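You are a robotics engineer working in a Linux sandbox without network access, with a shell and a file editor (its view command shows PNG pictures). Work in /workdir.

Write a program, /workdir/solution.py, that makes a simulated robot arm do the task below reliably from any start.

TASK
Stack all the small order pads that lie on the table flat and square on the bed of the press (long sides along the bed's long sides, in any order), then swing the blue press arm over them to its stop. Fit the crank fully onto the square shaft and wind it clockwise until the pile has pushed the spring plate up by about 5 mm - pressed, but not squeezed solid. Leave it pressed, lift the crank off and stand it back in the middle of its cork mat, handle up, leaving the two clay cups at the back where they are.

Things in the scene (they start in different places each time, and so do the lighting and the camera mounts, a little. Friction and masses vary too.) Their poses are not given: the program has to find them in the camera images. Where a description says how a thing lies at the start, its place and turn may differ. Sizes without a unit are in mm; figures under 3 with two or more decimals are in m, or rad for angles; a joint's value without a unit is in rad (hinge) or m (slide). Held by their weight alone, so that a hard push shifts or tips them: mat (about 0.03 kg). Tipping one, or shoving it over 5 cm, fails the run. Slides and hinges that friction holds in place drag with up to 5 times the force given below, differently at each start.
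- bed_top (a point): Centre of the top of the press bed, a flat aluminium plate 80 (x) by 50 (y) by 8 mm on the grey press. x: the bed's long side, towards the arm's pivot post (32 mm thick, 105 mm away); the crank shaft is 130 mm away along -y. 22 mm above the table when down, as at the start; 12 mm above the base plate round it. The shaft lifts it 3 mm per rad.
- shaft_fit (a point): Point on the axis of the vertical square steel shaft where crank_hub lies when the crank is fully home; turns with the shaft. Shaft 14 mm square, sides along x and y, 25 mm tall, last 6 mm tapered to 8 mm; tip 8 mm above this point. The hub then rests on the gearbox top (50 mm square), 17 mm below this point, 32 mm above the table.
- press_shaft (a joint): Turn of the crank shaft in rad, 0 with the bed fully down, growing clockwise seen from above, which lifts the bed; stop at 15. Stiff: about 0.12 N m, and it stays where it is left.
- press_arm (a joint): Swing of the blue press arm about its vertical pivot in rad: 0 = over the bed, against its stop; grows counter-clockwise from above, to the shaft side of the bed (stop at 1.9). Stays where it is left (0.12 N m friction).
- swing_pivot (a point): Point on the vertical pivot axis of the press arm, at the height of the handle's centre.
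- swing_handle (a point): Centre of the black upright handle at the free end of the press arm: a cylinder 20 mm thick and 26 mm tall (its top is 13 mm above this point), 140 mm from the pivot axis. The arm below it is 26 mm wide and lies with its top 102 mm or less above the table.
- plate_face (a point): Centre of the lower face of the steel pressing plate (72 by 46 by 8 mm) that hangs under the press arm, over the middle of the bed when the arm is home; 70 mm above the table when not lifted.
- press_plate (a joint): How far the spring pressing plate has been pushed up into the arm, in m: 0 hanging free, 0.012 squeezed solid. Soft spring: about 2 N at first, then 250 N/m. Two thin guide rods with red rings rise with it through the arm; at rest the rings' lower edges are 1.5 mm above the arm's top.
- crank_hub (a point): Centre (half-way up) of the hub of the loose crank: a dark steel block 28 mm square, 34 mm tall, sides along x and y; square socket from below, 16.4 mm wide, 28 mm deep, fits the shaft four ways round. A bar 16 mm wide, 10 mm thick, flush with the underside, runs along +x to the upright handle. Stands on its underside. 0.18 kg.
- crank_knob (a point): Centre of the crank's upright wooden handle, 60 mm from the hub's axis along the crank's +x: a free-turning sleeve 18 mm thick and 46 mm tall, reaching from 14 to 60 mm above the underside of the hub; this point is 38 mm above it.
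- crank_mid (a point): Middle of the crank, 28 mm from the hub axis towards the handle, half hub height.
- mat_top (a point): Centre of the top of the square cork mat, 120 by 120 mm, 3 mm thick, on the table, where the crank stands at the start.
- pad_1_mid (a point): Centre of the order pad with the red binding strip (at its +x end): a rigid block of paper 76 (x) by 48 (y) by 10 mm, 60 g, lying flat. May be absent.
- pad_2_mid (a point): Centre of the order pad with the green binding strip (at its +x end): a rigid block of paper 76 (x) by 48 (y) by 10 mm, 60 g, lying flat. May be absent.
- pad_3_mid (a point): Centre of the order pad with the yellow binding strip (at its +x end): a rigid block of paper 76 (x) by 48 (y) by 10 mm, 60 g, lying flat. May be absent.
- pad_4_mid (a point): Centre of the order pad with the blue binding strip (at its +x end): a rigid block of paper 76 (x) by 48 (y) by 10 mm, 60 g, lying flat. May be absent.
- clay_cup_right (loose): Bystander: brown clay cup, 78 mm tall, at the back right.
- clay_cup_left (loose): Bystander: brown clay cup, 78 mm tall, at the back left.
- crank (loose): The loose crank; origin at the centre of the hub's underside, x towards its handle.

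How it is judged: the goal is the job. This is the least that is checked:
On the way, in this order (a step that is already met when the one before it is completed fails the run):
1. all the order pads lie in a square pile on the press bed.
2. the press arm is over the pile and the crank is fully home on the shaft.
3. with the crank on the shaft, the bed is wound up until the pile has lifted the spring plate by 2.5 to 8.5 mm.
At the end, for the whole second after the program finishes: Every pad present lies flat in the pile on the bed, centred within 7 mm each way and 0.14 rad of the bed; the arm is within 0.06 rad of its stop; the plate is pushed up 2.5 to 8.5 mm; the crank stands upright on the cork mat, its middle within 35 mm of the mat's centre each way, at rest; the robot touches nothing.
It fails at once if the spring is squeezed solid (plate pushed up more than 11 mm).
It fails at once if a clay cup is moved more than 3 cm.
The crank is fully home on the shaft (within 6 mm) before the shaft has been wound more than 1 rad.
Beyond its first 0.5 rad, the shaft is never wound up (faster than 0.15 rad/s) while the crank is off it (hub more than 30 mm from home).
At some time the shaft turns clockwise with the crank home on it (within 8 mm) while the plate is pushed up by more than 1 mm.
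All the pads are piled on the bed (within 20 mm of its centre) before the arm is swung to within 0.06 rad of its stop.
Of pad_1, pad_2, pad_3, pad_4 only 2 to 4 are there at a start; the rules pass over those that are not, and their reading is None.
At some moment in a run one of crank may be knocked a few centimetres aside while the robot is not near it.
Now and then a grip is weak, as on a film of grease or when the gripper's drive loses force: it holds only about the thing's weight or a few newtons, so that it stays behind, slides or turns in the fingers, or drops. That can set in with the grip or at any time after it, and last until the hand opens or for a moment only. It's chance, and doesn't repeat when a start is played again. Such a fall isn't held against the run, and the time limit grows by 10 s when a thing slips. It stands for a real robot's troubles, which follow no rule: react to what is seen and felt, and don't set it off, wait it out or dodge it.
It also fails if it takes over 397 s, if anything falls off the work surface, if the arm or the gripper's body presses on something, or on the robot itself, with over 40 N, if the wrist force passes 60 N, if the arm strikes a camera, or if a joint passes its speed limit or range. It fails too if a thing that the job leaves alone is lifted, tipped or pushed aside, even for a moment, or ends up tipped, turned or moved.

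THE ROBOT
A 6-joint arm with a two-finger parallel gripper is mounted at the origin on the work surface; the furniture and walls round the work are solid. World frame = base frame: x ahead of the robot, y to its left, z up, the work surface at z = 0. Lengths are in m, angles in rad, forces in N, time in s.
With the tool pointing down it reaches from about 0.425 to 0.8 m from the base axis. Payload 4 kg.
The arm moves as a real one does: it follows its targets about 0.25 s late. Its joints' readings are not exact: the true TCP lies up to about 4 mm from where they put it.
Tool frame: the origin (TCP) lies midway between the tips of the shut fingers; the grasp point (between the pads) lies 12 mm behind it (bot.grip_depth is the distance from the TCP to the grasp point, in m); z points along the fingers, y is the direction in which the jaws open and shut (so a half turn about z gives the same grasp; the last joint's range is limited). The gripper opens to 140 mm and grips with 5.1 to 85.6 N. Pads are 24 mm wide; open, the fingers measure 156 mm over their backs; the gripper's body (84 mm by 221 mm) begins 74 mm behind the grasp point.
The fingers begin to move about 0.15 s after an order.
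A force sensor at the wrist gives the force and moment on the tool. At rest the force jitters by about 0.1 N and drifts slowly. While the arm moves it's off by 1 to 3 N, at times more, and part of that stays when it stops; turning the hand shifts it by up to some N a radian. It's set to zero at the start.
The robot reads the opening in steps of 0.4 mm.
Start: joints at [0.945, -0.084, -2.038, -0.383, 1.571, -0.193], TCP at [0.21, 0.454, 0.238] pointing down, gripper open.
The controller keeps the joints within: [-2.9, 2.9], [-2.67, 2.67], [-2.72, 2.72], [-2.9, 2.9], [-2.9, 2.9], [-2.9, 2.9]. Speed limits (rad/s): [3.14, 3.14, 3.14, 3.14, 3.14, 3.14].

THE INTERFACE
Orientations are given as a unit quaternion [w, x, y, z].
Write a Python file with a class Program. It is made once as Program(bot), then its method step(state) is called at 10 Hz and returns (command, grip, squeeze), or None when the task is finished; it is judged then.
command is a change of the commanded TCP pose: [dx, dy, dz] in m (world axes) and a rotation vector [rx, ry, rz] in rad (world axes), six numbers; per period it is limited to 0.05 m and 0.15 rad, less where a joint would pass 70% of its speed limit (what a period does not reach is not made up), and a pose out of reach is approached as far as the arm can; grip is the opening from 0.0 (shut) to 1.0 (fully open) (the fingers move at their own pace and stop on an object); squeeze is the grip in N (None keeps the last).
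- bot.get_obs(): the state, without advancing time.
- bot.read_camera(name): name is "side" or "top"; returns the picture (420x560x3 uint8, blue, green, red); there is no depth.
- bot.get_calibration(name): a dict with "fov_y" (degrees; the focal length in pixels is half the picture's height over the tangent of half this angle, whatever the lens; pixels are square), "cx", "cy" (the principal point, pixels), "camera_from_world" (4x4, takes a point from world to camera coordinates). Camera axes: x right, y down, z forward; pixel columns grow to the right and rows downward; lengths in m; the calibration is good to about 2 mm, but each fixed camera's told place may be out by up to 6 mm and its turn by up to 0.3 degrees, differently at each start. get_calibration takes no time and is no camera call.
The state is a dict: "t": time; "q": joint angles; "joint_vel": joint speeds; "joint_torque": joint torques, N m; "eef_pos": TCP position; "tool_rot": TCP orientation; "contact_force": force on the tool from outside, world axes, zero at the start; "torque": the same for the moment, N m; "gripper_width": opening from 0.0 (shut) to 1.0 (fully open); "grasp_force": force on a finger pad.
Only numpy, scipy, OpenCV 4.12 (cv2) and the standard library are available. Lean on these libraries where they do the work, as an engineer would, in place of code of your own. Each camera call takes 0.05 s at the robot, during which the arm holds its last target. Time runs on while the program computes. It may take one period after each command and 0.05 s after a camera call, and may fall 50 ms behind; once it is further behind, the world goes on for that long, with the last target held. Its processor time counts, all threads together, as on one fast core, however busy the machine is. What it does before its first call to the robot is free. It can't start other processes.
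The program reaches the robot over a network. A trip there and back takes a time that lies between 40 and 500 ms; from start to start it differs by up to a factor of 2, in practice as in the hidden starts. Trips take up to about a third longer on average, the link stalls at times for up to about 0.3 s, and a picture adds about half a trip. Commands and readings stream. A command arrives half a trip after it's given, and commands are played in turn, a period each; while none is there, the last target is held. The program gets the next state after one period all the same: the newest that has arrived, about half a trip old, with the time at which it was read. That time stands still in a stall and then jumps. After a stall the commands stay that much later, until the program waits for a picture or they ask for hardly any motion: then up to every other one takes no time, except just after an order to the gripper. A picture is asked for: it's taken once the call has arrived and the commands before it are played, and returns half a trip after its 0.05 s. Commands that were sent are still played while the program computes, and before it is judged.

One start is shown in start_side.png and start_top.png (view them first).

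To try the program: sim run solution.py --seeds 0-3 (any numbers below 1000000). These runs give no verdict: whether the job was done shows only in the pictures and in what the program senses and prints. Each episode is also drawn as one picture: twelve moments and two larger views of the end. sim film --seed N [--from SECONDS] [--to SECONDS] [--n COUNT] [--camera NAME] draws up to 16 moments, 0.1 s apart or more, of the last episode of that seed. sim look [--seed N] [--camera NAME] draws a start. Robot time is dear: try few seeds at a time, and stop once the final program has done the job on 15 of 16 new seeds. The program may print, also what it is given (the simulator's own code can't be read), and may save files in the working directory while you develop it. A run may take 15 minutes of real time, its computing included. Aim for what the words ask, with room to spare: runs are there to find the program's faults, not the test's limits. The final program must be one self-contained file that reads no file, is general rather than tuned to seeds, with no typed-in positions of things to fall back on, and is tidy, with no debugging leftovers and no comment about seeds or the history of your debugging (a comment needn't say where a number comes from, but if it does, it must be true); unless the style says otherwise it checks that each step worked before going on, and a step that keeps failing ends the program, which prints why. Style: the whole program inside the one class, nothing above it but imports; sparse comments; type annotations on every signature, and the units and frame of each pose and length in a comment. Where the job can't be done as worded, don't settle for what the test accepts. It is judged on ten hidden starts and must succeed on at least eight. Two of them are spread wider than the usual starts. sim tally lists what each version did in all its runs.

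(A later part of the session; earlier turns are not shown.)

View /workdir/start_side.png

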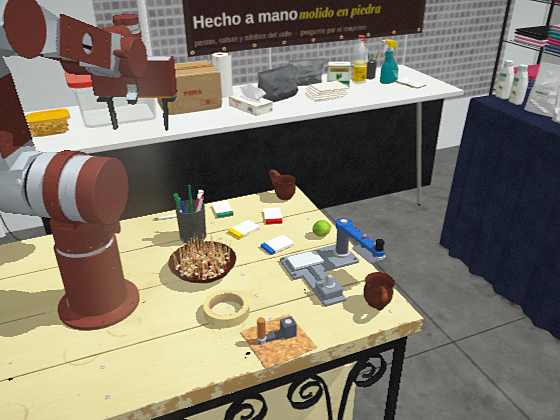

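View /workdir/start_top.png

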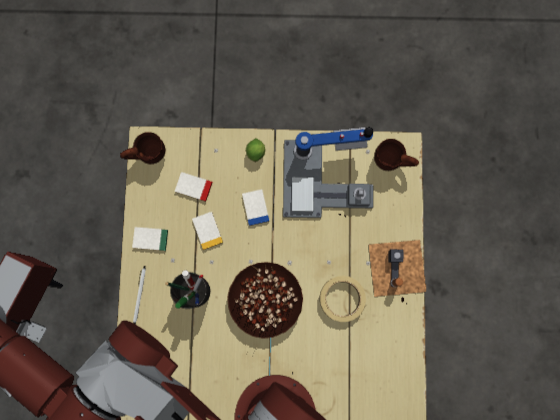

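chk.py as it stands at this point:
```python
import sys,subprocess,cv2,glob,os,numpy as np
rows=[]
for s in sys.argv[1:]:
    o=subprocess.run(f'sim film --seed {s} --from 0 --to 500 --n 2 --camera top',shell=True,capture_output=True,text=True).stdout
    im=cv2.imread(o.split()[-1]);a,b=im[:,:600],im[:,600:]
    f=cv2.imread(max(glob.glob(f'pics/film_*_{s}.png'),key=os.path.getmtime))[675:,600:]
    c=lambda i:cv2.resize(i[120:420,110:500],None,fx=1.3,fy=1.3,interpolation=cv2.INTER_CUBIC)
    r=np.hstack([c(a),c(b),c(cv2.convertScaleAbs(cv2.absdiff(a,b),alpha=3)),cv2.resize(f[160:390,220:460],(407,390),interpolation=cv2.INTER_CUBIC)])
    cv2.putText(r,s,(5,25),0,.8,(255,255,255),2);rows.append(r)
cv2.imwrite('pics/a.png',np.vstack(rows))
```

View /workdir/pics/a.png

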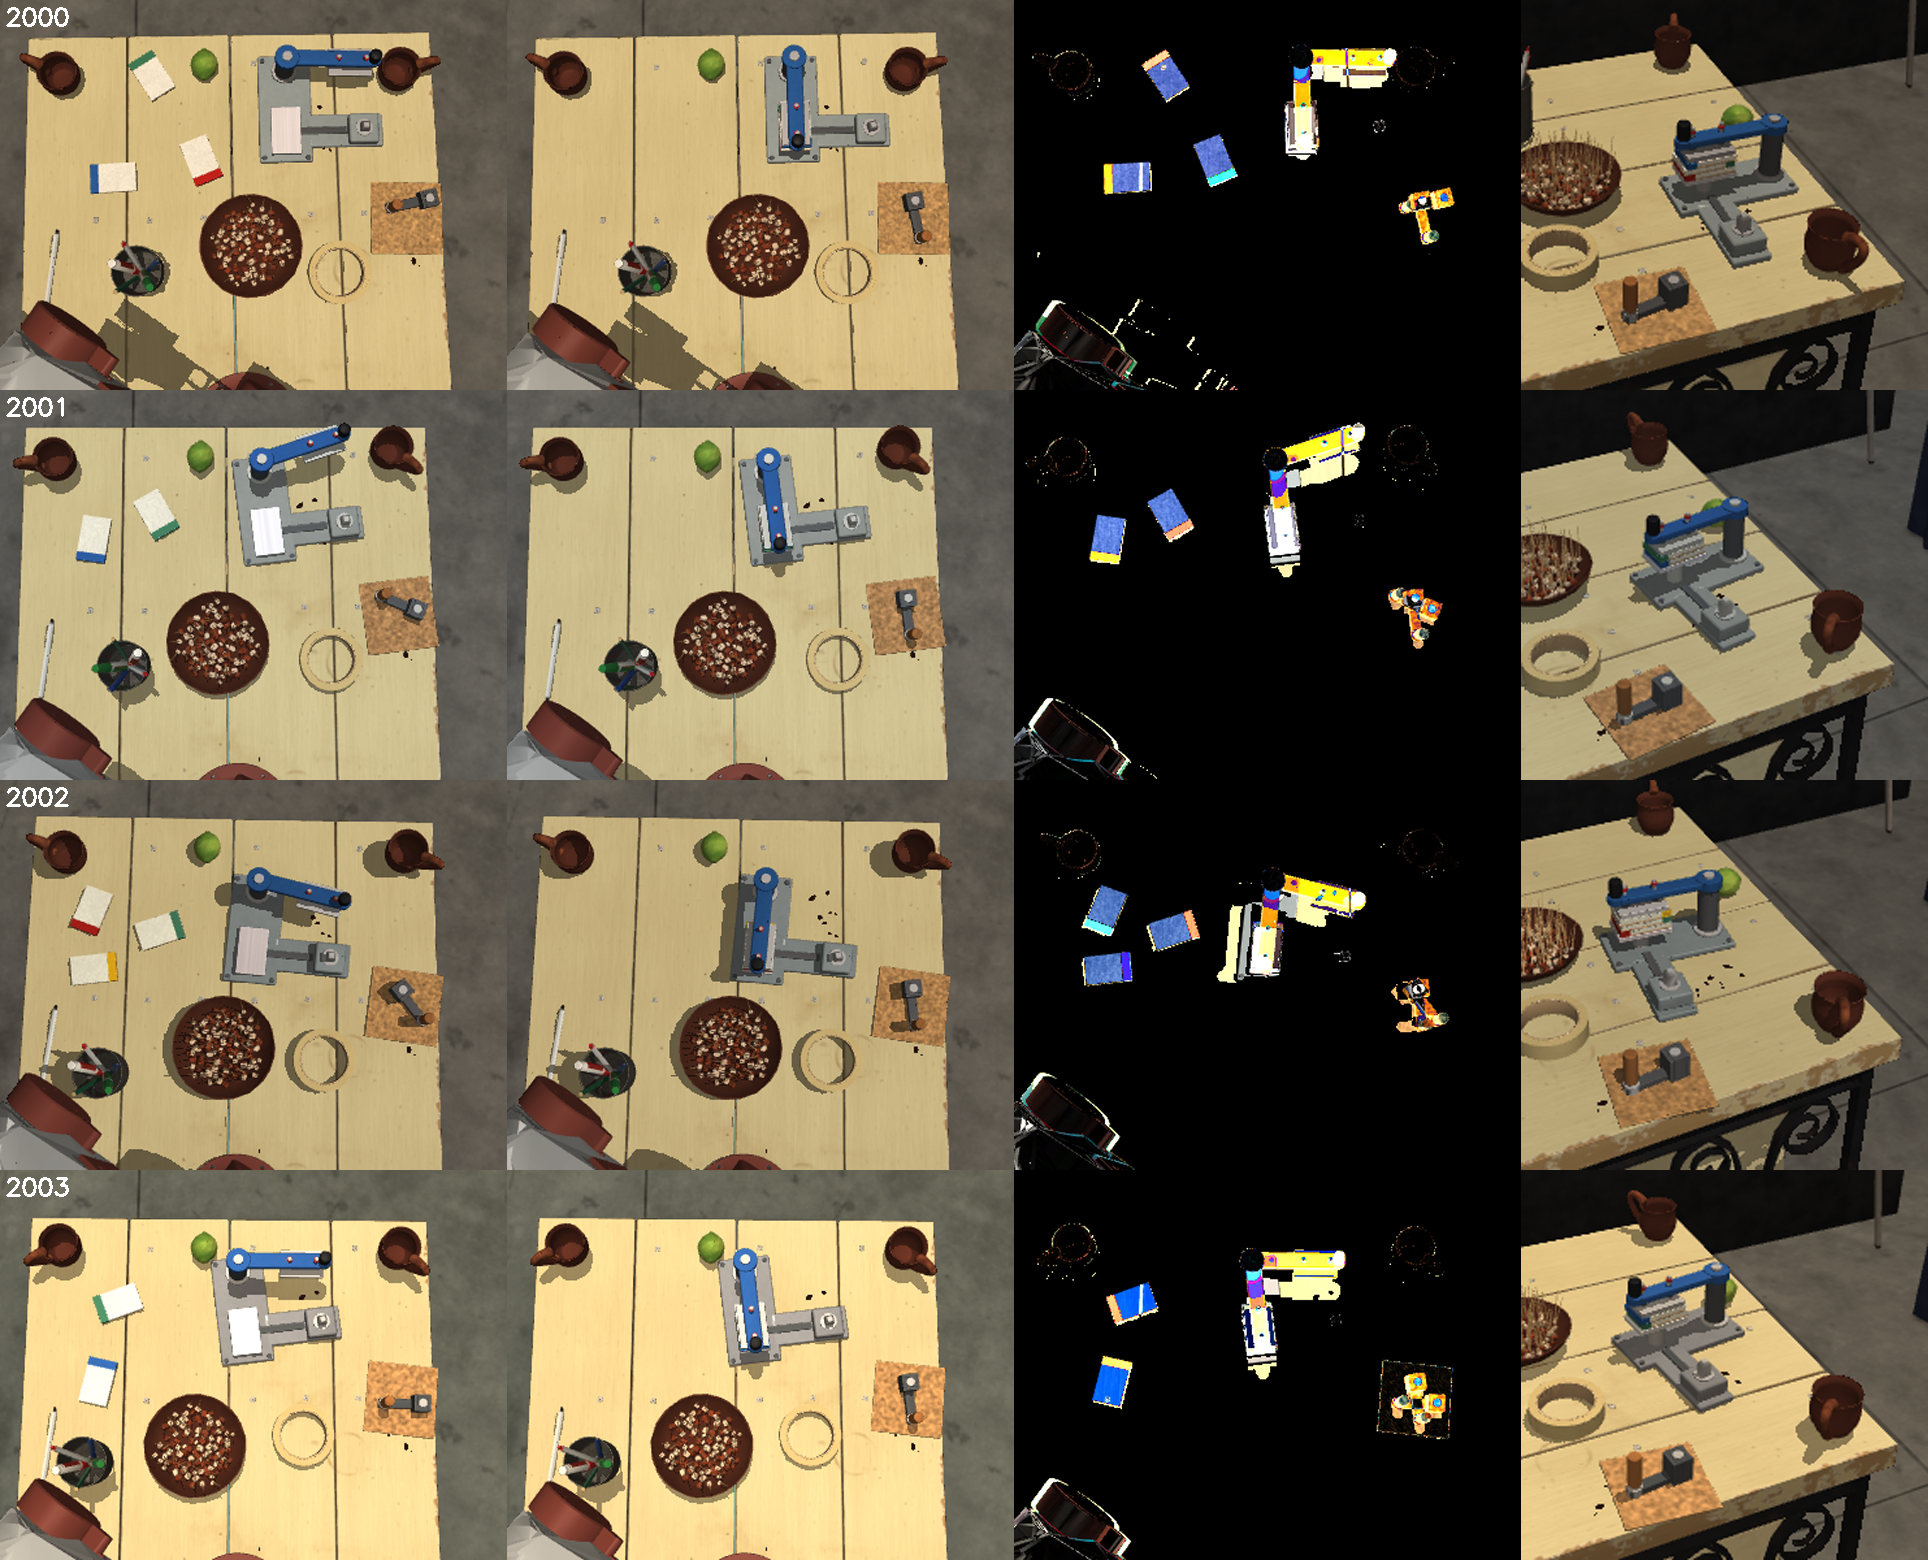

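```bash
cd /workdir && sim run solution.py --seeds 2004-2007 && python chk.py 2004 2005 2006 2007
```

View /workdir/pics/a.png

```text
seed 2004: ran (232.11 s, 2.66 s of it while the program computed)
  peaks (forces smoothed over 0.04 s; joint_speed as a share of its limit): {'wrist_N': 29.5, 'joint_speed': 0.47}
  printed:
    [ 32.7 s] camera to robot offset [-3.6 -3.3 -2.3] mm
    [ 51.9 s] red pad is (0.4, 0.2) mm, 0.01 rad off the bed
    [ 70.9 s] blue pad is (0.4, 0.4) mm, 0.01 rad off the bed
    [ 89.7 s] yellow pad is (0.4, -0.1) mm, 0.03 rad off the bed
    [109.3 s] green pad is (-2.4, -0.2) mm, 0.01 rad off the bed
    [109.3 s] press arm at 1.616 rad
    [125.9 s] press arm at 0.004 rad
    [179.4 s] crank is home on the shaft
    [192.9 s] the hub slipped or bound while winding
    [199.0 s] plate lifted 5.1 mm by the turns, 5.2 mm by its ring
    [229.2 s] crank is [-2.  2.] mm off the mat's centre
    [229.2 s] done
seed 2005: ran (207.26 s, 1.35 s of it while the program computed)
  peaks (forces smoothed over 0.04 s; joint_speed as a share of its limit): {'wrist_N': 18.58, 'joint_speed': 0.47}
  printed:
    [ 31.2 s] camera to robot offset [-3.5 -4.  -2.3] mm
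    [ 49.1 s] blue pad is (0.9, 0.3) mm, 0.01 rad off the bed
    [ 67.8 s] green pad is (-0.2, 0.1) mm, -0.01 rad off the bed
    [ 67.8 s] press arm at 1.400 rad
    [ 83.5 s] press arm at 0.002 rad
    [131.2 s] crank is home on the shaft
    [175.4 s] plate lifted 4.9 mm by the turns, 5.0 mm by its ring
    [204.4 s] crank is [-1. -2.] mm off the mat's centre
    [204.4 s] done
seed 2006: ran (230.15 s, 1.96 s of it while the program computed)
  peaks (forces smoothed over 0.04 s; joint_speed as a share of its limit): {'wrist_N': 20.05, 'joint_speed': 0.62}
  printed:
    [ 27.6 s] camera to robot offset [-9.7 -0.9 -2.2] mm
    [ 45.2 s] blue pad is (1.9, 0.4) mm, 0.00 rad off the bed
    [ 64.4 s] green pad is (4.6, 0.6) mm, 0.00 rad off the bed
    [ 81.0 s] green pad is (-0.1, 0.6) mm, 0.00 rad off the bed
    [100.3 s] yellow pad is (2.8, 0.6) mm, 0.01 rad off the bed
    [100.3 s] press arm at 1.478 rad
    [115.6 s] press arm at 0.002 rad
    [161.0 s] crank is home on the shaft
    [189.2 s] plate lifted 4.9 mm by the turns, 5.1 mm by its ring
    [199.1 s] the crank slipped out
    [202.7 s] crank is [  69. -107.] mm off the mat's centre
    [227.8 s] crank is [-0.  1.] mm off the mat's centre
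    [227.8 s] done
seed 2007: ran (199.72 s, 1.29 s of it while the program computed)
  peaks (forces smoothed over 0.04 s; joint_speed as a share of its limit): {'wrist_N': 22.7, 'joint_speed': 0.44}
  printed:
    [ 29.5 s] camera to robot offset [-3.1 -3.2 -2.2] mm
    [ 47.2 s] green pad is (3.7, 0.8) mm, 0.01 rad off the bed
    [ 65.0 s] red pad is (-1.3, 0.5) mm, 0.01 rad off the bed
    [ 65.0 s] press arm at 1.652 rad
    [ 80.5 s] press arm at 0.000 rad
    [117.0 s] crank is home on the shaft
    [169.4 s] plate lifted 4.8 mm by the turns, 4.5 mm by its ring
    [197.1 s] crank is [1. 2.] mm off the mat's centre
    [197.1 s] done
seed 2004 drawn, picture: /workdir/pics/film_60_2004.png
seed 2005 drawn, picture: /workdir/pics/film_60_2005.png
seed 2006 drawn, picture: /workdir/pics/film_60_2006.png
seed 2007 drawn, picture: /workdir/pics/film_60_2007.png
4 run
```

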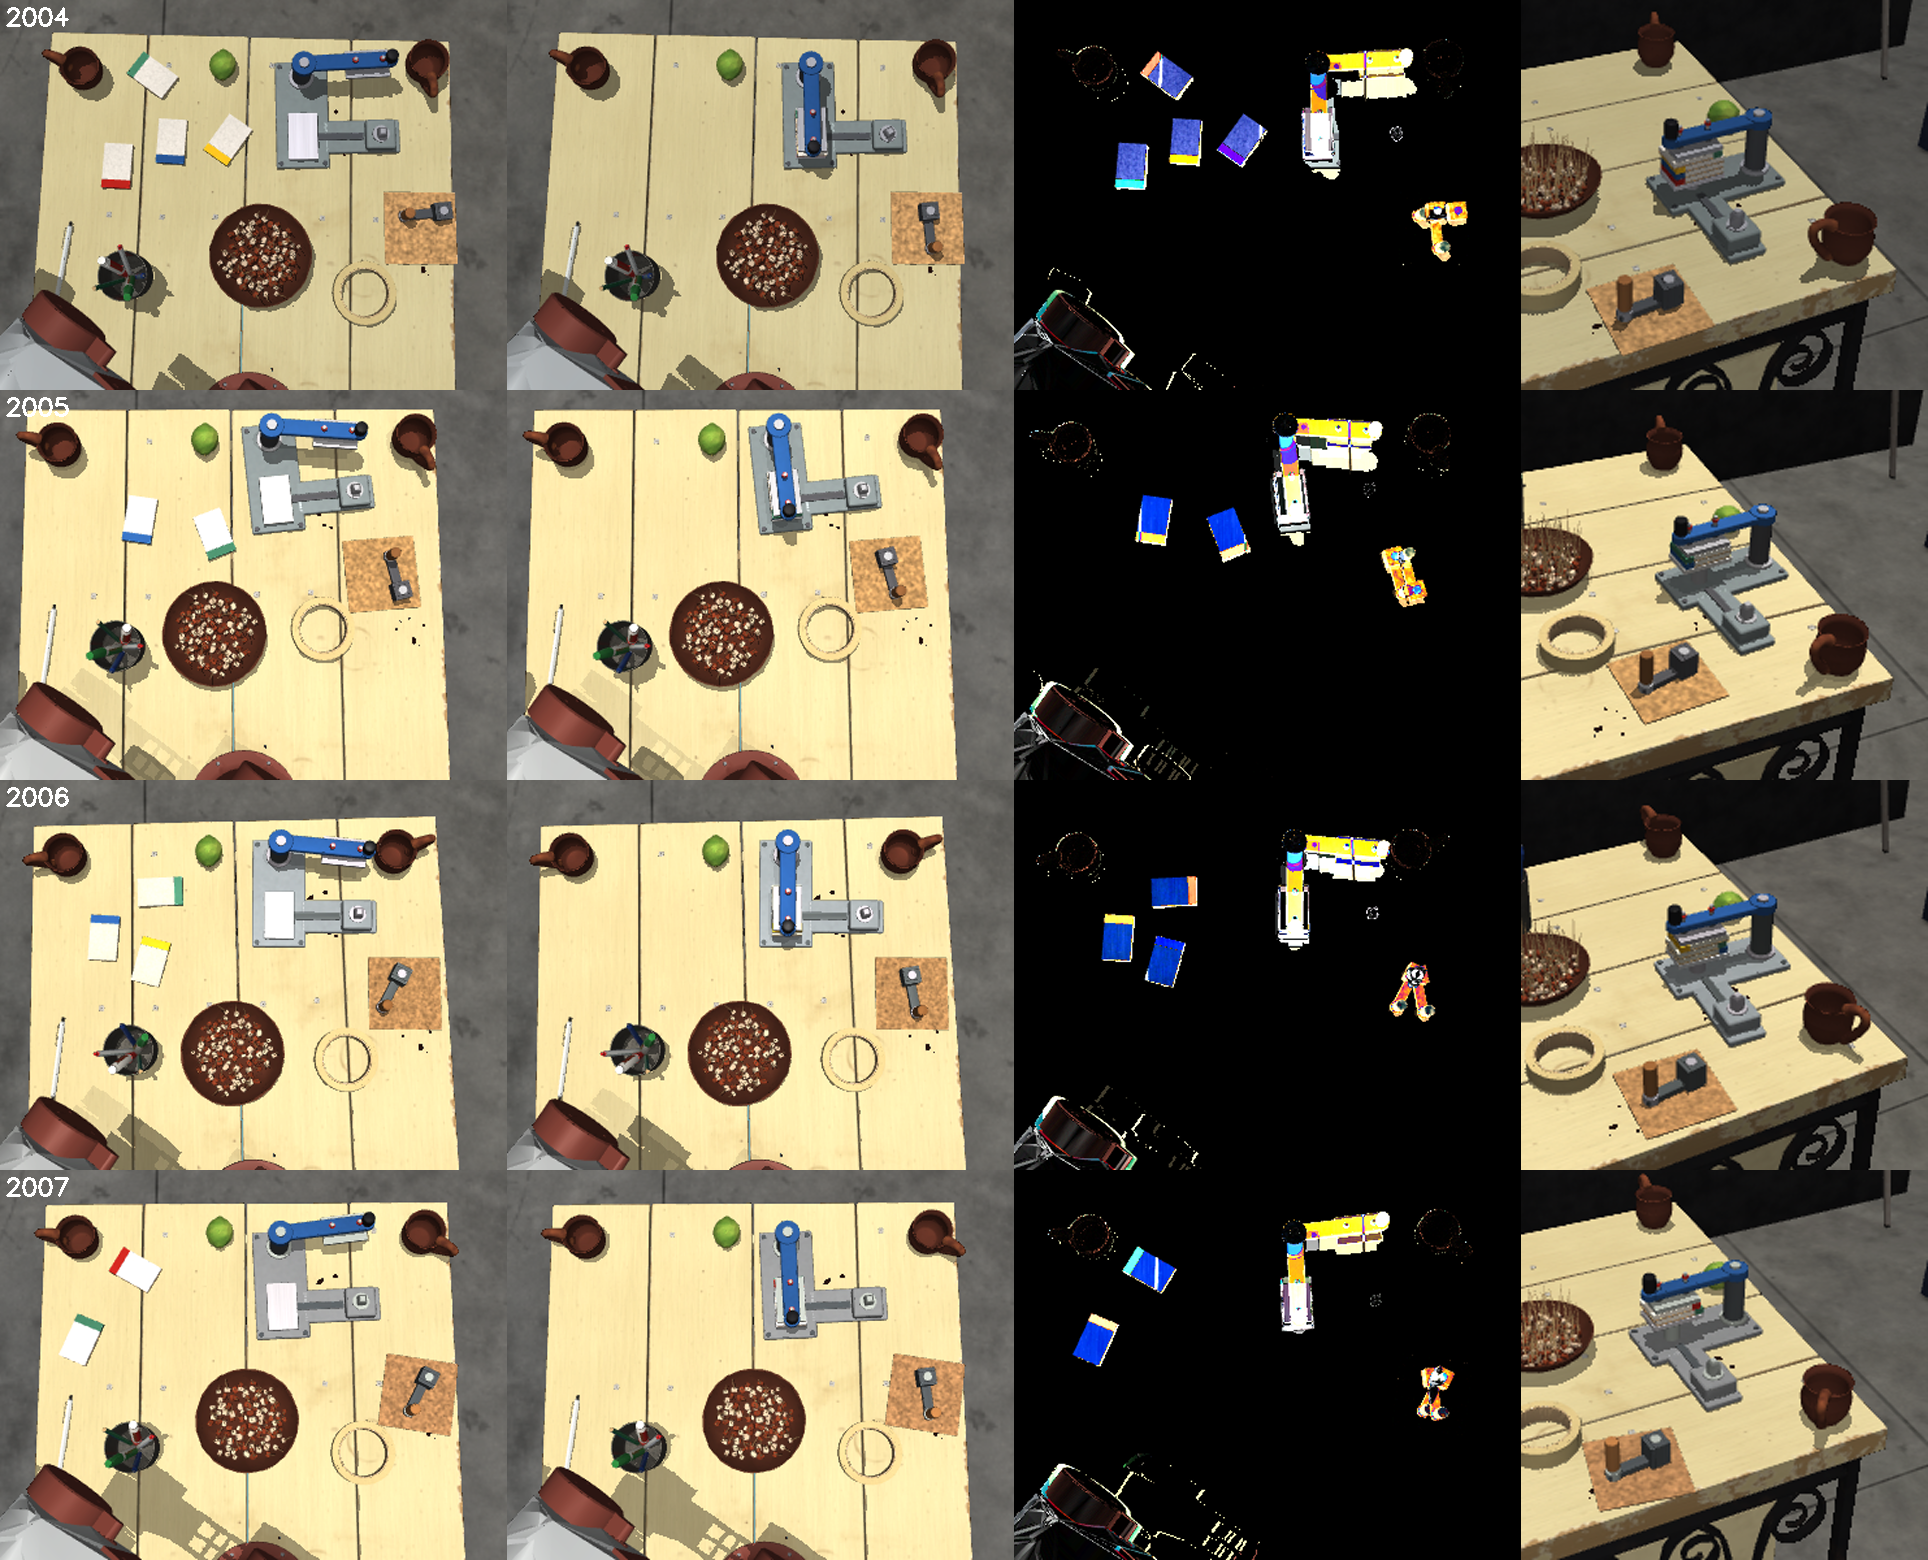

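```bash
cd /workdir && sim run solution.py --seeds 2008-2011 && python chk.py 2008 2009 2010 2011
```

View /workdir/pics/a.png

```text
seed 2008: ran (232.37 s, 1.87 s of it while the program computed)
  peaks (forces smoothed over 0.04 s; joint_speed as a share of its limit): {'wrist_N': 23.01, 'joint_speed': 0.46}
  printed:
    [ 30.0 s] camera to robot offset [ 1.8  3.8 -2.1] mm
    [ 47.5 s] yellow pad is (0.2, 0.7) mm, 0.01 rad off the bed
    [ 66.8 s] blue pad is (-0.7, 0.8) mm, 0.01 rad off the bed
    [ 77.1 s] the pad slipped out
    [ 81.0 s] red pad is (83.1, 202.5) mm, 0.90 rad off the bed
    [ 99.7 s] red pad is (-0.5, 0.8) mm, 0.00 rad off the bed
    [118.0 s] green pad is (0.5, -1.9) mm, -0.00 rad off the bed
    [118.0 s] press arm at 1.392 rad
    [133.7 s] press arm at 0.000 rad
    [182.7 s] crank is home on the shaft
    [200.3 s] plate lifted 5.1 mm by the turns, 4.7 mm by its ring
    [229.6 s] crank is [-1.  2.] mm off the mat's centre
    [229.6 s] done
seed 2009: ran (93.29 s, 1.5 s of it while the program computed)
  peaks (forces smoothed over 0.04 s; joint_speed as a share of its limit): {'wrist_N': 17.83, 'joint_speed': 0.36}
  printed:
    [ 31.1 s] camera to robot offset [ 1.8 -5.7 -2.3] mm
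    [ 48.3 s] red pad is (-0.5, 1.1) mm, 0.01 rad off the bed
    [ 67.0 s] yellow pad is (-2.2, -0.3) mm, 0.03 rad off the bed
    [ 67.0 s] press arm at 1.414 rad
    [ 82.6 s] press arm at 0.004 rad
    [ 91.6 s] giving up: the crank is seen neither upright nor on its side
seed 2010: ran (251.44 s, 1.97 s of it while the program computed)
  peaks (forces smoothed over 0.04 s; joint_speed as a share of its limit): {'wrist_N': 23.03, 'joint_speed': 0.5}
  printed:
    [ 34.0 s] camera to robot offset [ 4.3 -4.9 -2.3] mm
    [ 53.7 s] yellow pad is (1.8, 0.7) mm, 0.01 rad off the bed
    [ 63.3 s] the pad was not gripped
    [ 67.3 s] blue pad is (-72.9, 123.6) mm, -1.24 rad off the bed
    [ 88.7 s] blue pad is (1.3, 0.4) mm, 0.00 rad off the bed
    [109.2 s] red pad is (1.1, -1.4) mm, 0.03 rad off the bed
    [130.5 s] green pad is (3.4, 0.3) mm, -0.00 rad off the bed
    [130.5 s] press arm at 1.688 rad
    [148.0 s] press arm at 0.004 rad
    [199.8 s] crank is home on the shaft
    [217.7 s] plate lifted 5.0 mm by the turns, 5.0 mm by its ring
    [248.4 s] crank is [-1.  2.] mm off the mat's centre
    [248.4 s] done
seed 2011: ran (242.86 s, 2.33 s of it while the program computed)
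  peaks (forces smoothed over 0.04 s; joint_speed as a share of its limit): {'wrist_N': 20.02, 'joint_speed': 0.48}
  printed:
    [ 31.3 s] camera to robot offset [-2.6  0.9 -2.1] mm
    [ 48.8 s] blue pad is (0.2, 0.6) mm, 0.00 rad off the bed
    [ 67.7 s] red pad is (-0.1, 0.9) mm, 0.01 rad off the bed
    [ 86.2 s] green pad is (-1.7, 0.9) mm, 0.02 rad off the bed
    [ 86.2 s] press arm at 1.790 rad
    [103.0 s] press arm at -0.006 rad
    [135.5 s] the crank has slipped in the fingers
    [183.6 s] crank is home on the shaft
    [213.4 s] plate lifted 5.0 mm by the turns, 5.8 mm by its ring
    [240.0 s] crank is [-1.  2.] mm off the mat's centre
    [240.0 s] done
seed 2008 drawn, picture: /workdir/pics/film_64_2008.png
seed 2009 drawn, picture: /workdir/pics/film_64_2009.png
seed 2010 drawn, picture: /workdir/pics/film_64_2010.png
seed 2011 drawn, picture: /workdir/pics/film_64_2011.png
4 run
```

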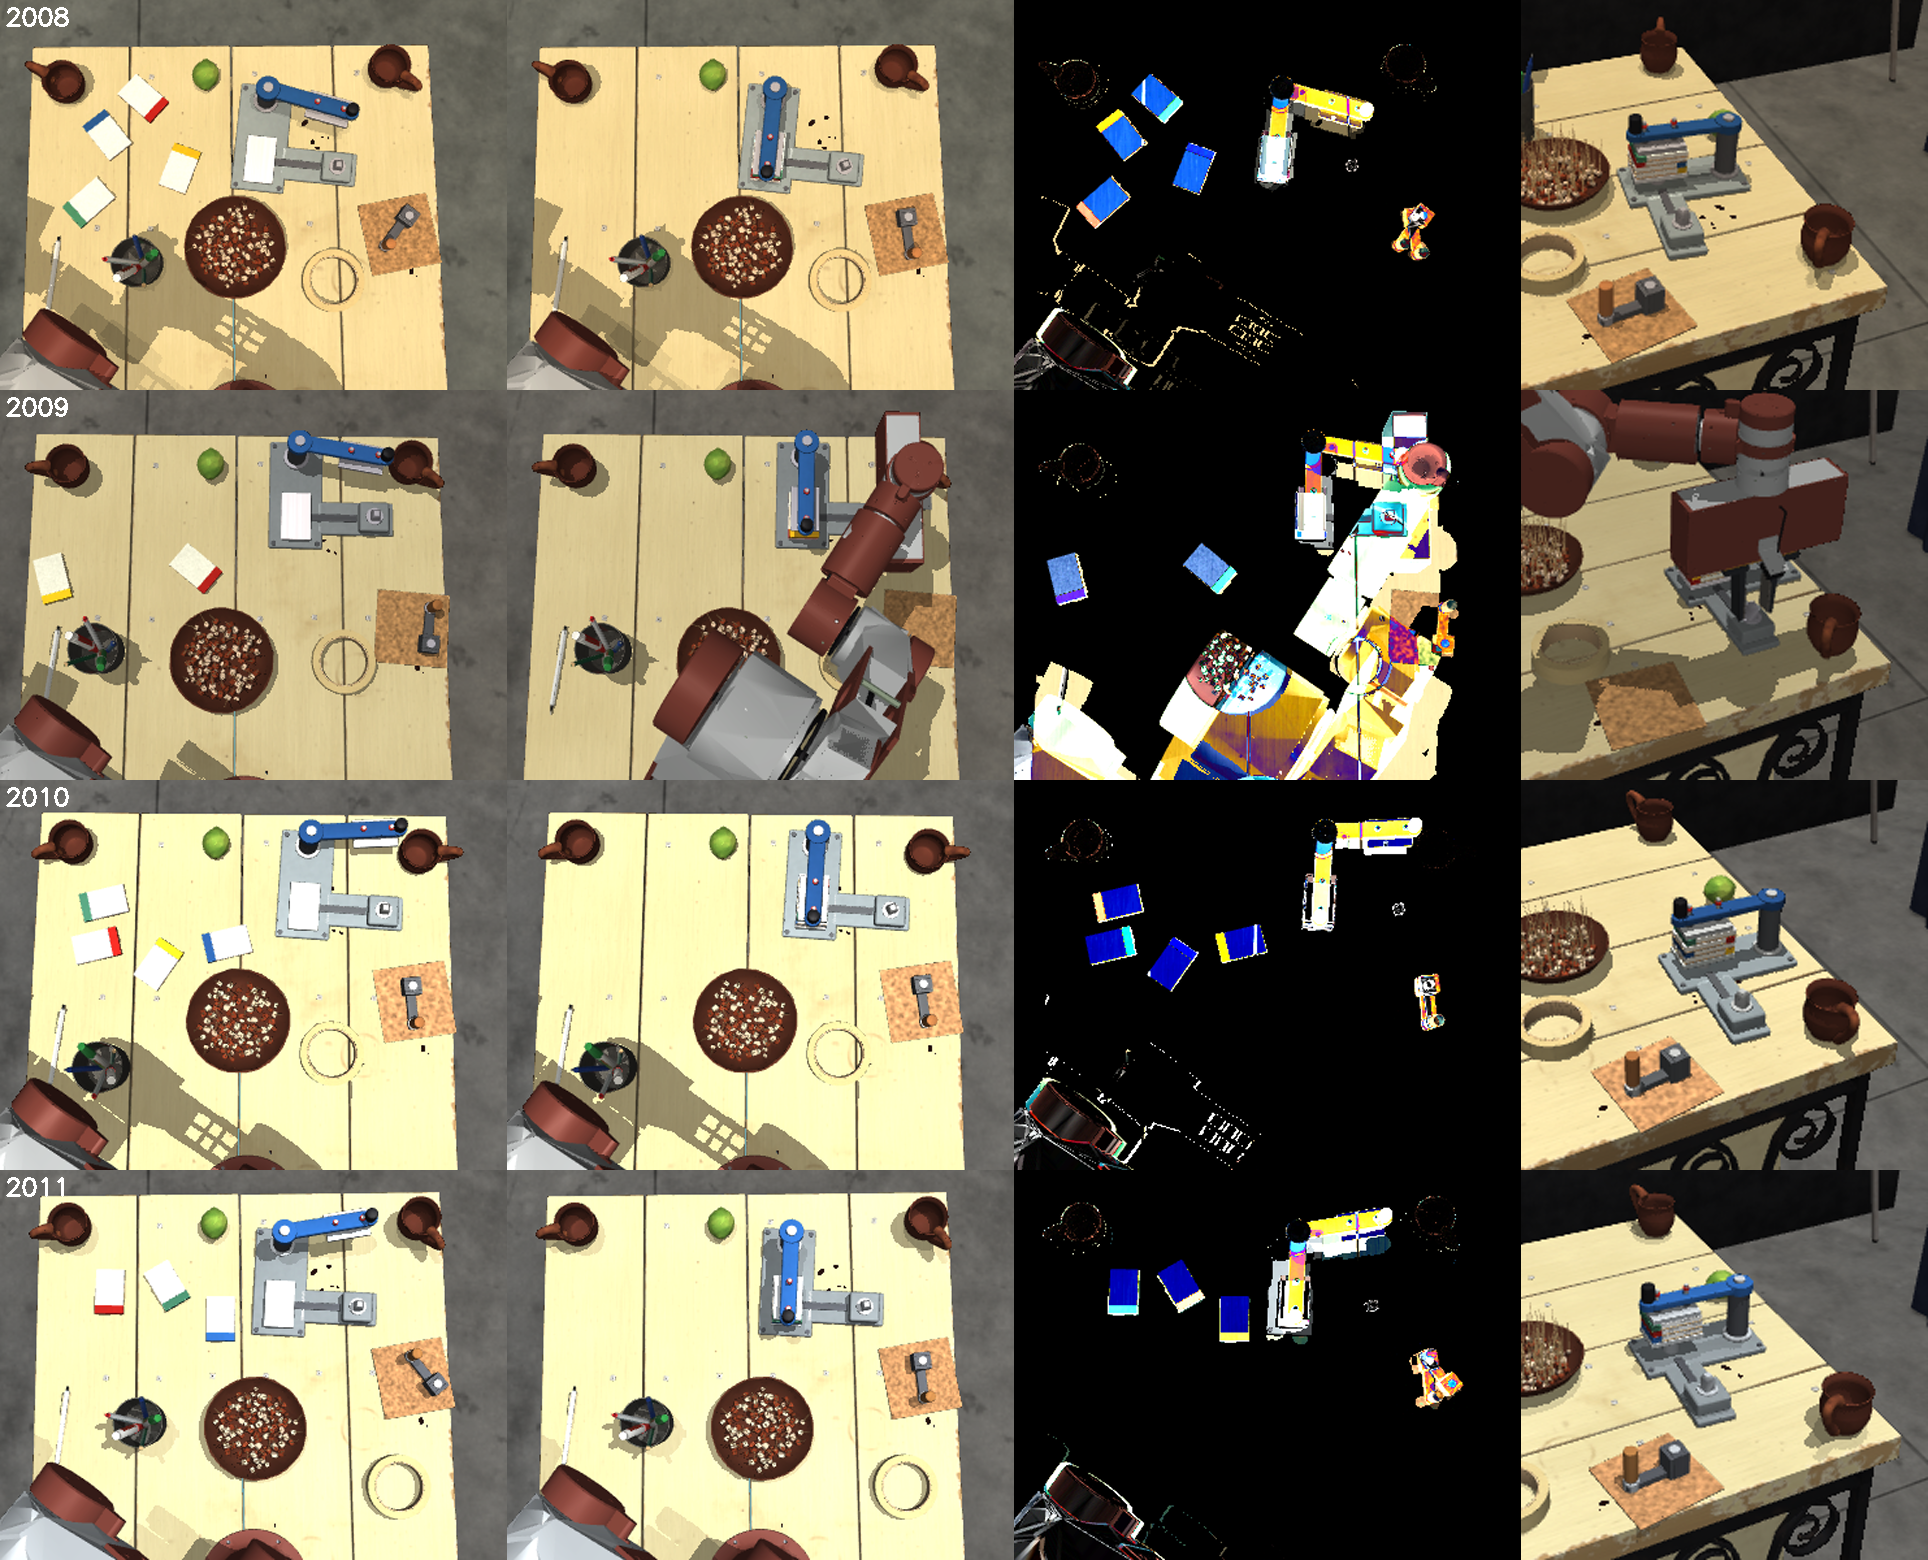

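View /workdir/pics/film_64_2009.png

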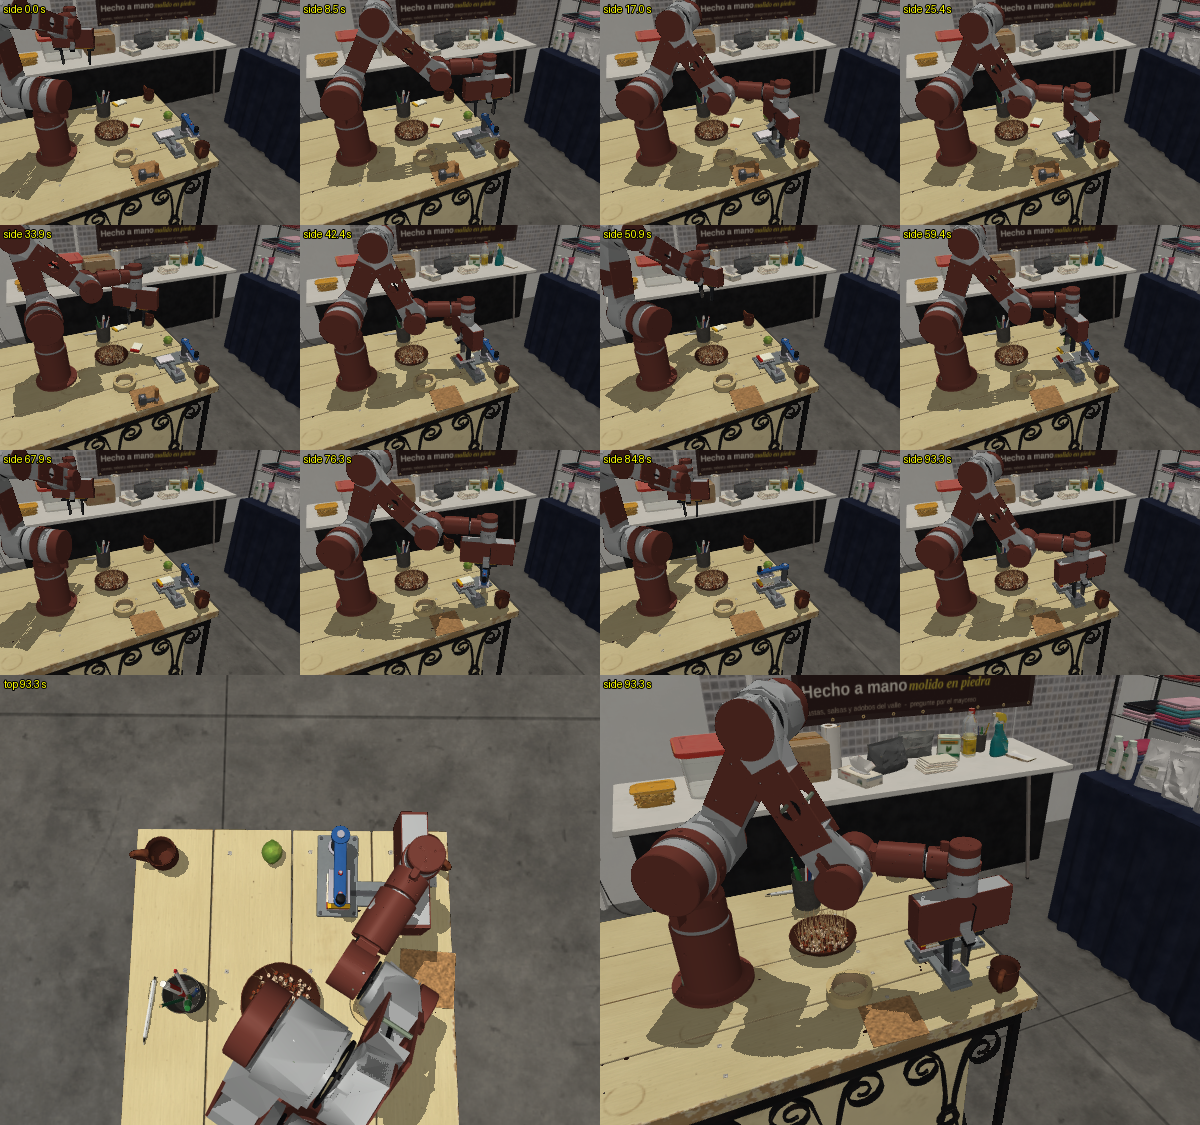

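```bash
cd /workdir && sim film --seed 2009 --from 34 --to 42 --n 16 --camera side
```

```text
picture: /workdir/pics/part_16_2009.png
```

View /workdir/pics/part_16_2009.png

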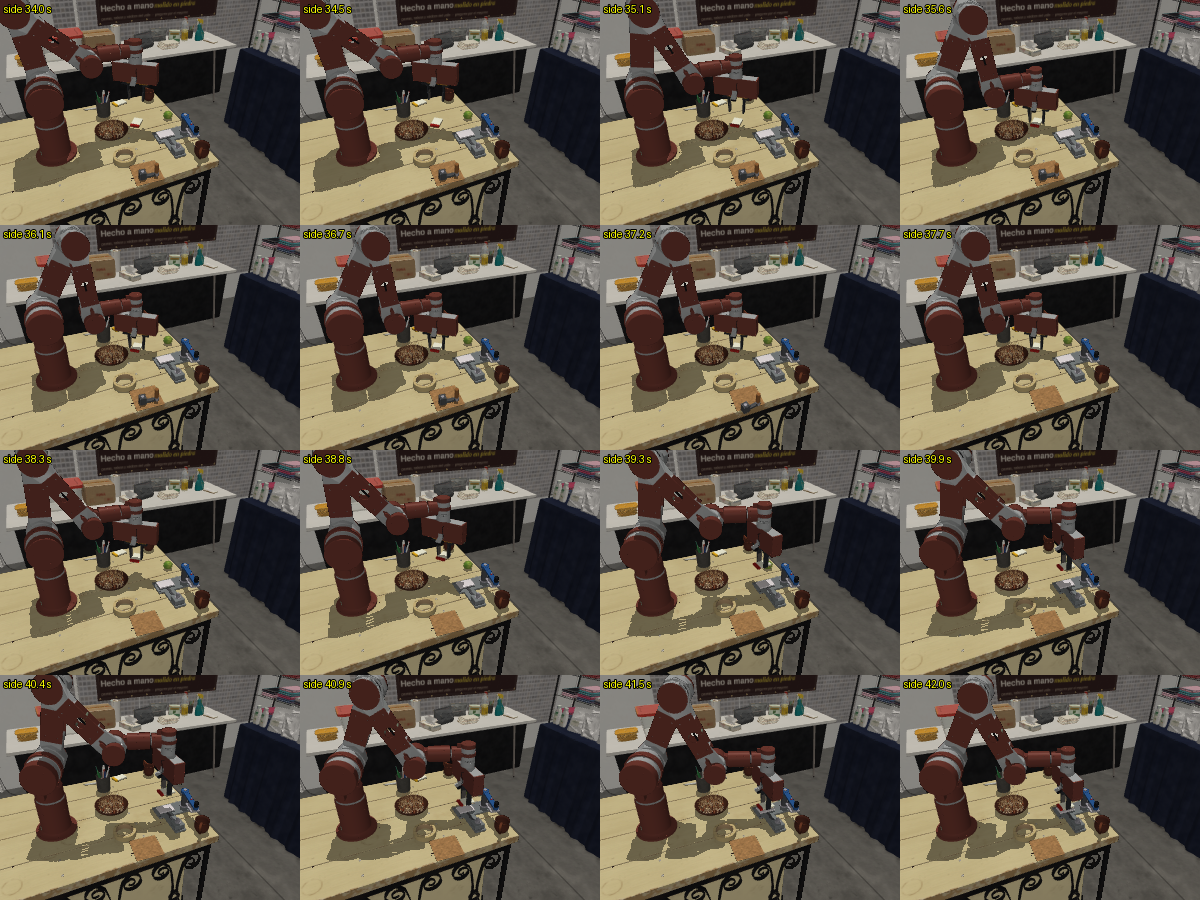

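```bash
cd /workdir && sim run solution.py --seeds 2012-2015 && python chk.py 2012 2013 2014 2015
```

View /workdir/pics/a.png

```text
seed 2012: ran (244.92 s, 1.38 s of it while the program computed)
  peaks (forces smoothed over 0.04 s; joint_speed as a share of its limit): {'wrist_N': 18.26, 'joint_speed': 0.51}
  printed:
    [ 32.6 s] camera to robot offset [ 2.5  2.1 -2.3] mm
    [ 52.3 s] yellow pad is (1.1, 0.3) mm, 0.01 rad off the bed
    [ 72.3 s] red pad is (2.8, 0.5) mm, 0.02 rad off the bed
    [ 72.3 s] press arm at 1.620 rad
    [ 89.2 s] press arm at 0.002 rad
    [122.7 s] the crank has slipped in the fingers
    [170.6 s] crank is home on the shaft
    [213.1 s] plate lifted 4.9 mm by the turns, 4.4 mm by its ring
    [242.2 s] crank is [-2.  2.] mm off the mat's centre
    [242.2 s] done
seed 2013: ran (199.45 s, 2.75 s of it while the program computed)
  peaks (forces smoothed over 0.04 s; joint_speed as a share of its limit): {'wrist_N': 18.65, 'joint_speed': 0.55}
  printed:
    [ 29.8 s] camera to robot offset [-4.2  4.2 -2.2] mm
    [ 46.3 s] blue pad is (-0.1, 0.6) mm, 0.00 rad off the bed
    [ 64.3 s] yellow pad is (1.9, 0.4) mm, 0.02 rad off the bed
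    [ 83.7 s] green pad is (2.4, 0.6) mm, -0.01 rad off the bed
    [101.3 s] red pad is (-0.6, 1.1) mm, 0.01 rad off the bed
    [101.3 s] press arm at 1.564 rad
    [116.9 s] press arm at -0.006 rad
    [152.0 s] crank is home on the shaft
    [168.4 s] plate lifted 5.0 mm by the turns, 4.3 mm by its ring
    [196.9 s] crank is [-0.  1.] mm off the mat's centre
    [196.9 s] done
seed 2014: ran (297.13 s, 1.74 s of it while the program computed)
  peaks (forces smoothed over 0.04 s; joint_speed as a share of its limit): {'wrist_N': 22.97, 'joint_speed': 0.44}
  printed:
    [ 33.1 s] camera to robot offset [-1.4  6.2 -2.2] mm
    [ 51.8 s] green pad is (2.3, 0.6) mm, 0.02 rad off the bed
    [ 71.9 s] blue pad is (2.1, 0.6) mm, 0.01 rad off the bed
    [ 91.8 s] red pad is (0.6, 0.6) mm, 0.01 rad off the bed
    [ 91.8 s] press arm at 1.754 rad
    [109.2 s] press arm at -0.002 rad
    [182.2 s] the crank did not go on
    [235.5 s] crank is home on the shaft
    [266.1 s] plate lifted 5.0 mm by the turns, 3.9 mm by its ring
    [294.0 s] crank is [-1.  1.] mm off the mat's centre
    [294.0 s] done
seed 2015: ran (219.78 s, 2.4 s of it while the program computed)
  peaks (forces smoothed over 0.04 s; joint_speed as a share of its limit): {'wrist_N': 18.6, 'joint_speed': 0.39}
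  printed:
    [ 32.4 s] camera to robot offset [-8.  -0.5 -2.3] mm
    [ 52.2 s] blue pad is (1.2, 0.5) mm, 0.02 rad off the bed
    [ 72.7 s] green pad is (1.7, -0.0) mm, 0.02 rad off the bed
    [ 92.4 s] yellow pad is (-0.7, 0.1) mm, 0.00 rad off the bed
    [112.3 s] red pad is (-1.5, 0.0) mm, 0.02 rad off the bed
    [112.3 s] press arm at 1.590 rad
    [129.5 s] press arm at 0.002 rad
    [168.2 s] crank is home on the shaft
    [185.9 s] plate lifted 5.0 mm by the turns, 5.2 mm by its ring
    [216.8 s] crank is [-1.  2.] mm off the mat's centre
    [216.8 s] done
seed 2012 drawn, picture: /workdir/pics/film_68_2012.png
seed 2013 drawn, picture: /workdir/pics/film_68_2013.png
seed 2014 drawn, picture: /workdir/pics/film_68_2014.png
seed 2015 drawn, picture: /workdir/pics/film_68_2015.png
4 run
```

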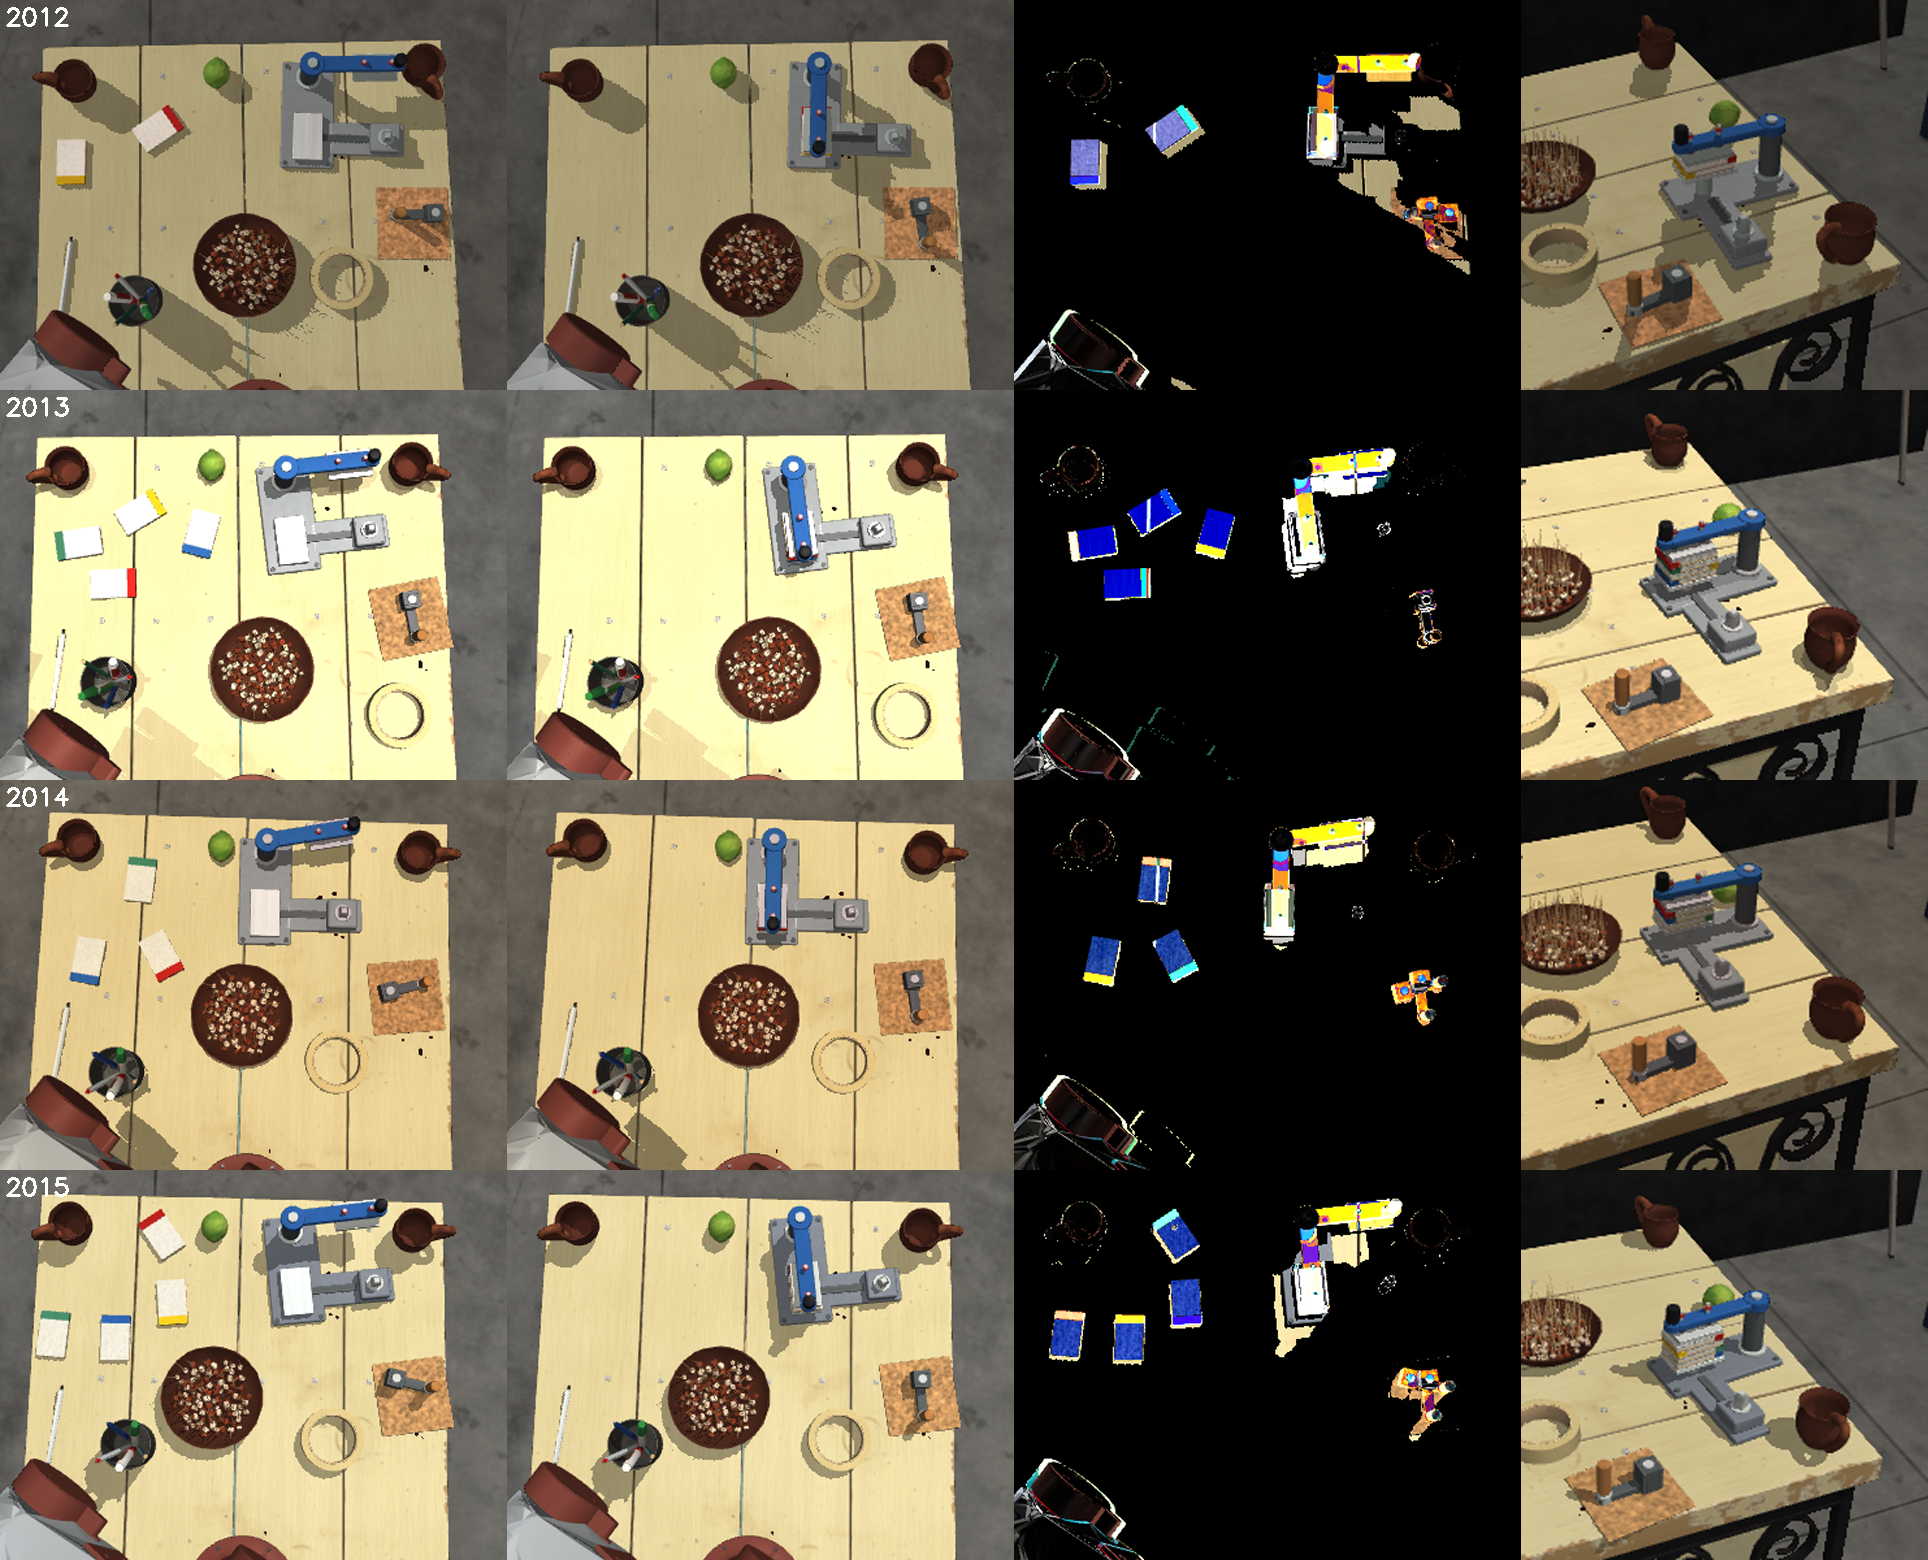

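```bash
cd /workdir && md5sum solution.py; sim tally | tail -30; python -m pyflakes solution.py; grep -nEi "seed|debug|pickle|open\(f|imwrite|TODO" solution.py; python - <<'E'
import ast
t=ast.parse(open('solution.py').read());print([type(n).__name__ for n in t.body])
print([f.name for f in ast.walk(t) if isinstance(f,ast.FunctionDef) and (f.returns is None or any(a.annotation is None and a.arg!='self' for a in f.args.args))])
E
wc -l solution.py
```

```text
392848e94e67b1ecc57d8192401cec9a  solution.py
versions 1-2: 12 runs
version 3, exp1.py: 1 runs, on seeds 0; peak wrist force 58 N, highest fall 0 mm, largest shift of a thing to be left alone 1 mm
version 4, dev.py: 2 runs, on seeds 0-1; peak wrist force 33 N, highest fall 0 mm, largest shift of a thing to be left alone 1 mm
version 5, dev.py: 4 runs, on seeds 0,2-4; peak wrist force 21 N, highest fall 0 mm, largest shift of a thing to be left alone 1 mm
version 6, devf.py: 4 runs, on seeds 6-8,10; peak wrist force 45 N, highest fall 72 mm, largest shift of a thing to be left alone 1 mm
version 7, devf.py: 4 runs, on seeds 6-8,10; peak wrist force 21 N, highest fall 58 mm, largest shift of a thing to be left alone 1 mm
version 8, devf.py: 4 runs, on seeds 3,6,8,11; peak wrist force 35 N, highest fall 51 mm, largest shift of a thing to be left alone 1 mm
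version 9, devf.py: 4 runs, on seeds 8,20-22; peak wrist force 34 N, highest fall 46 mm, largest shift of a thing to be left alone 1 mm
version 10, dev.py: 4 runs, on seeds 234,257,296,298; peak wrist force 31 N, highest fall 0 mm, largest shift of a thing to be left alone 1 mm
version 11, devf.py: 2 runs, on seeds 6,8; peak wrist force 20 N, highest fall 16 mm, largest shift of a thing to be left alone 1 mm
version 12, solution.py: 8 runs, on seeds 1000-1007; peak wrist force 27 N, highest fall 0 mm, largest shift of a thing to be left alone 9 mm
version 13, dev.py: 3 runs, on seeds 222,266,279; peak wrist force 27 N, highest fall 0 mm, largest shift of a thing to be left alone 1 mm
version 14, solution.py as it stands: 16 runs, on seeds 2000-2015; peak wrist force 31 N, highest fall 766 mm, largest shift of a thing to be left alone 1 mm
['ImportFrom', 'ImportFrom', 'ImportFrom', 'Import', 'Import', 'ImportFrom', 'ImportFrom', 'ClassDef']
[]
1155 solution.py
```

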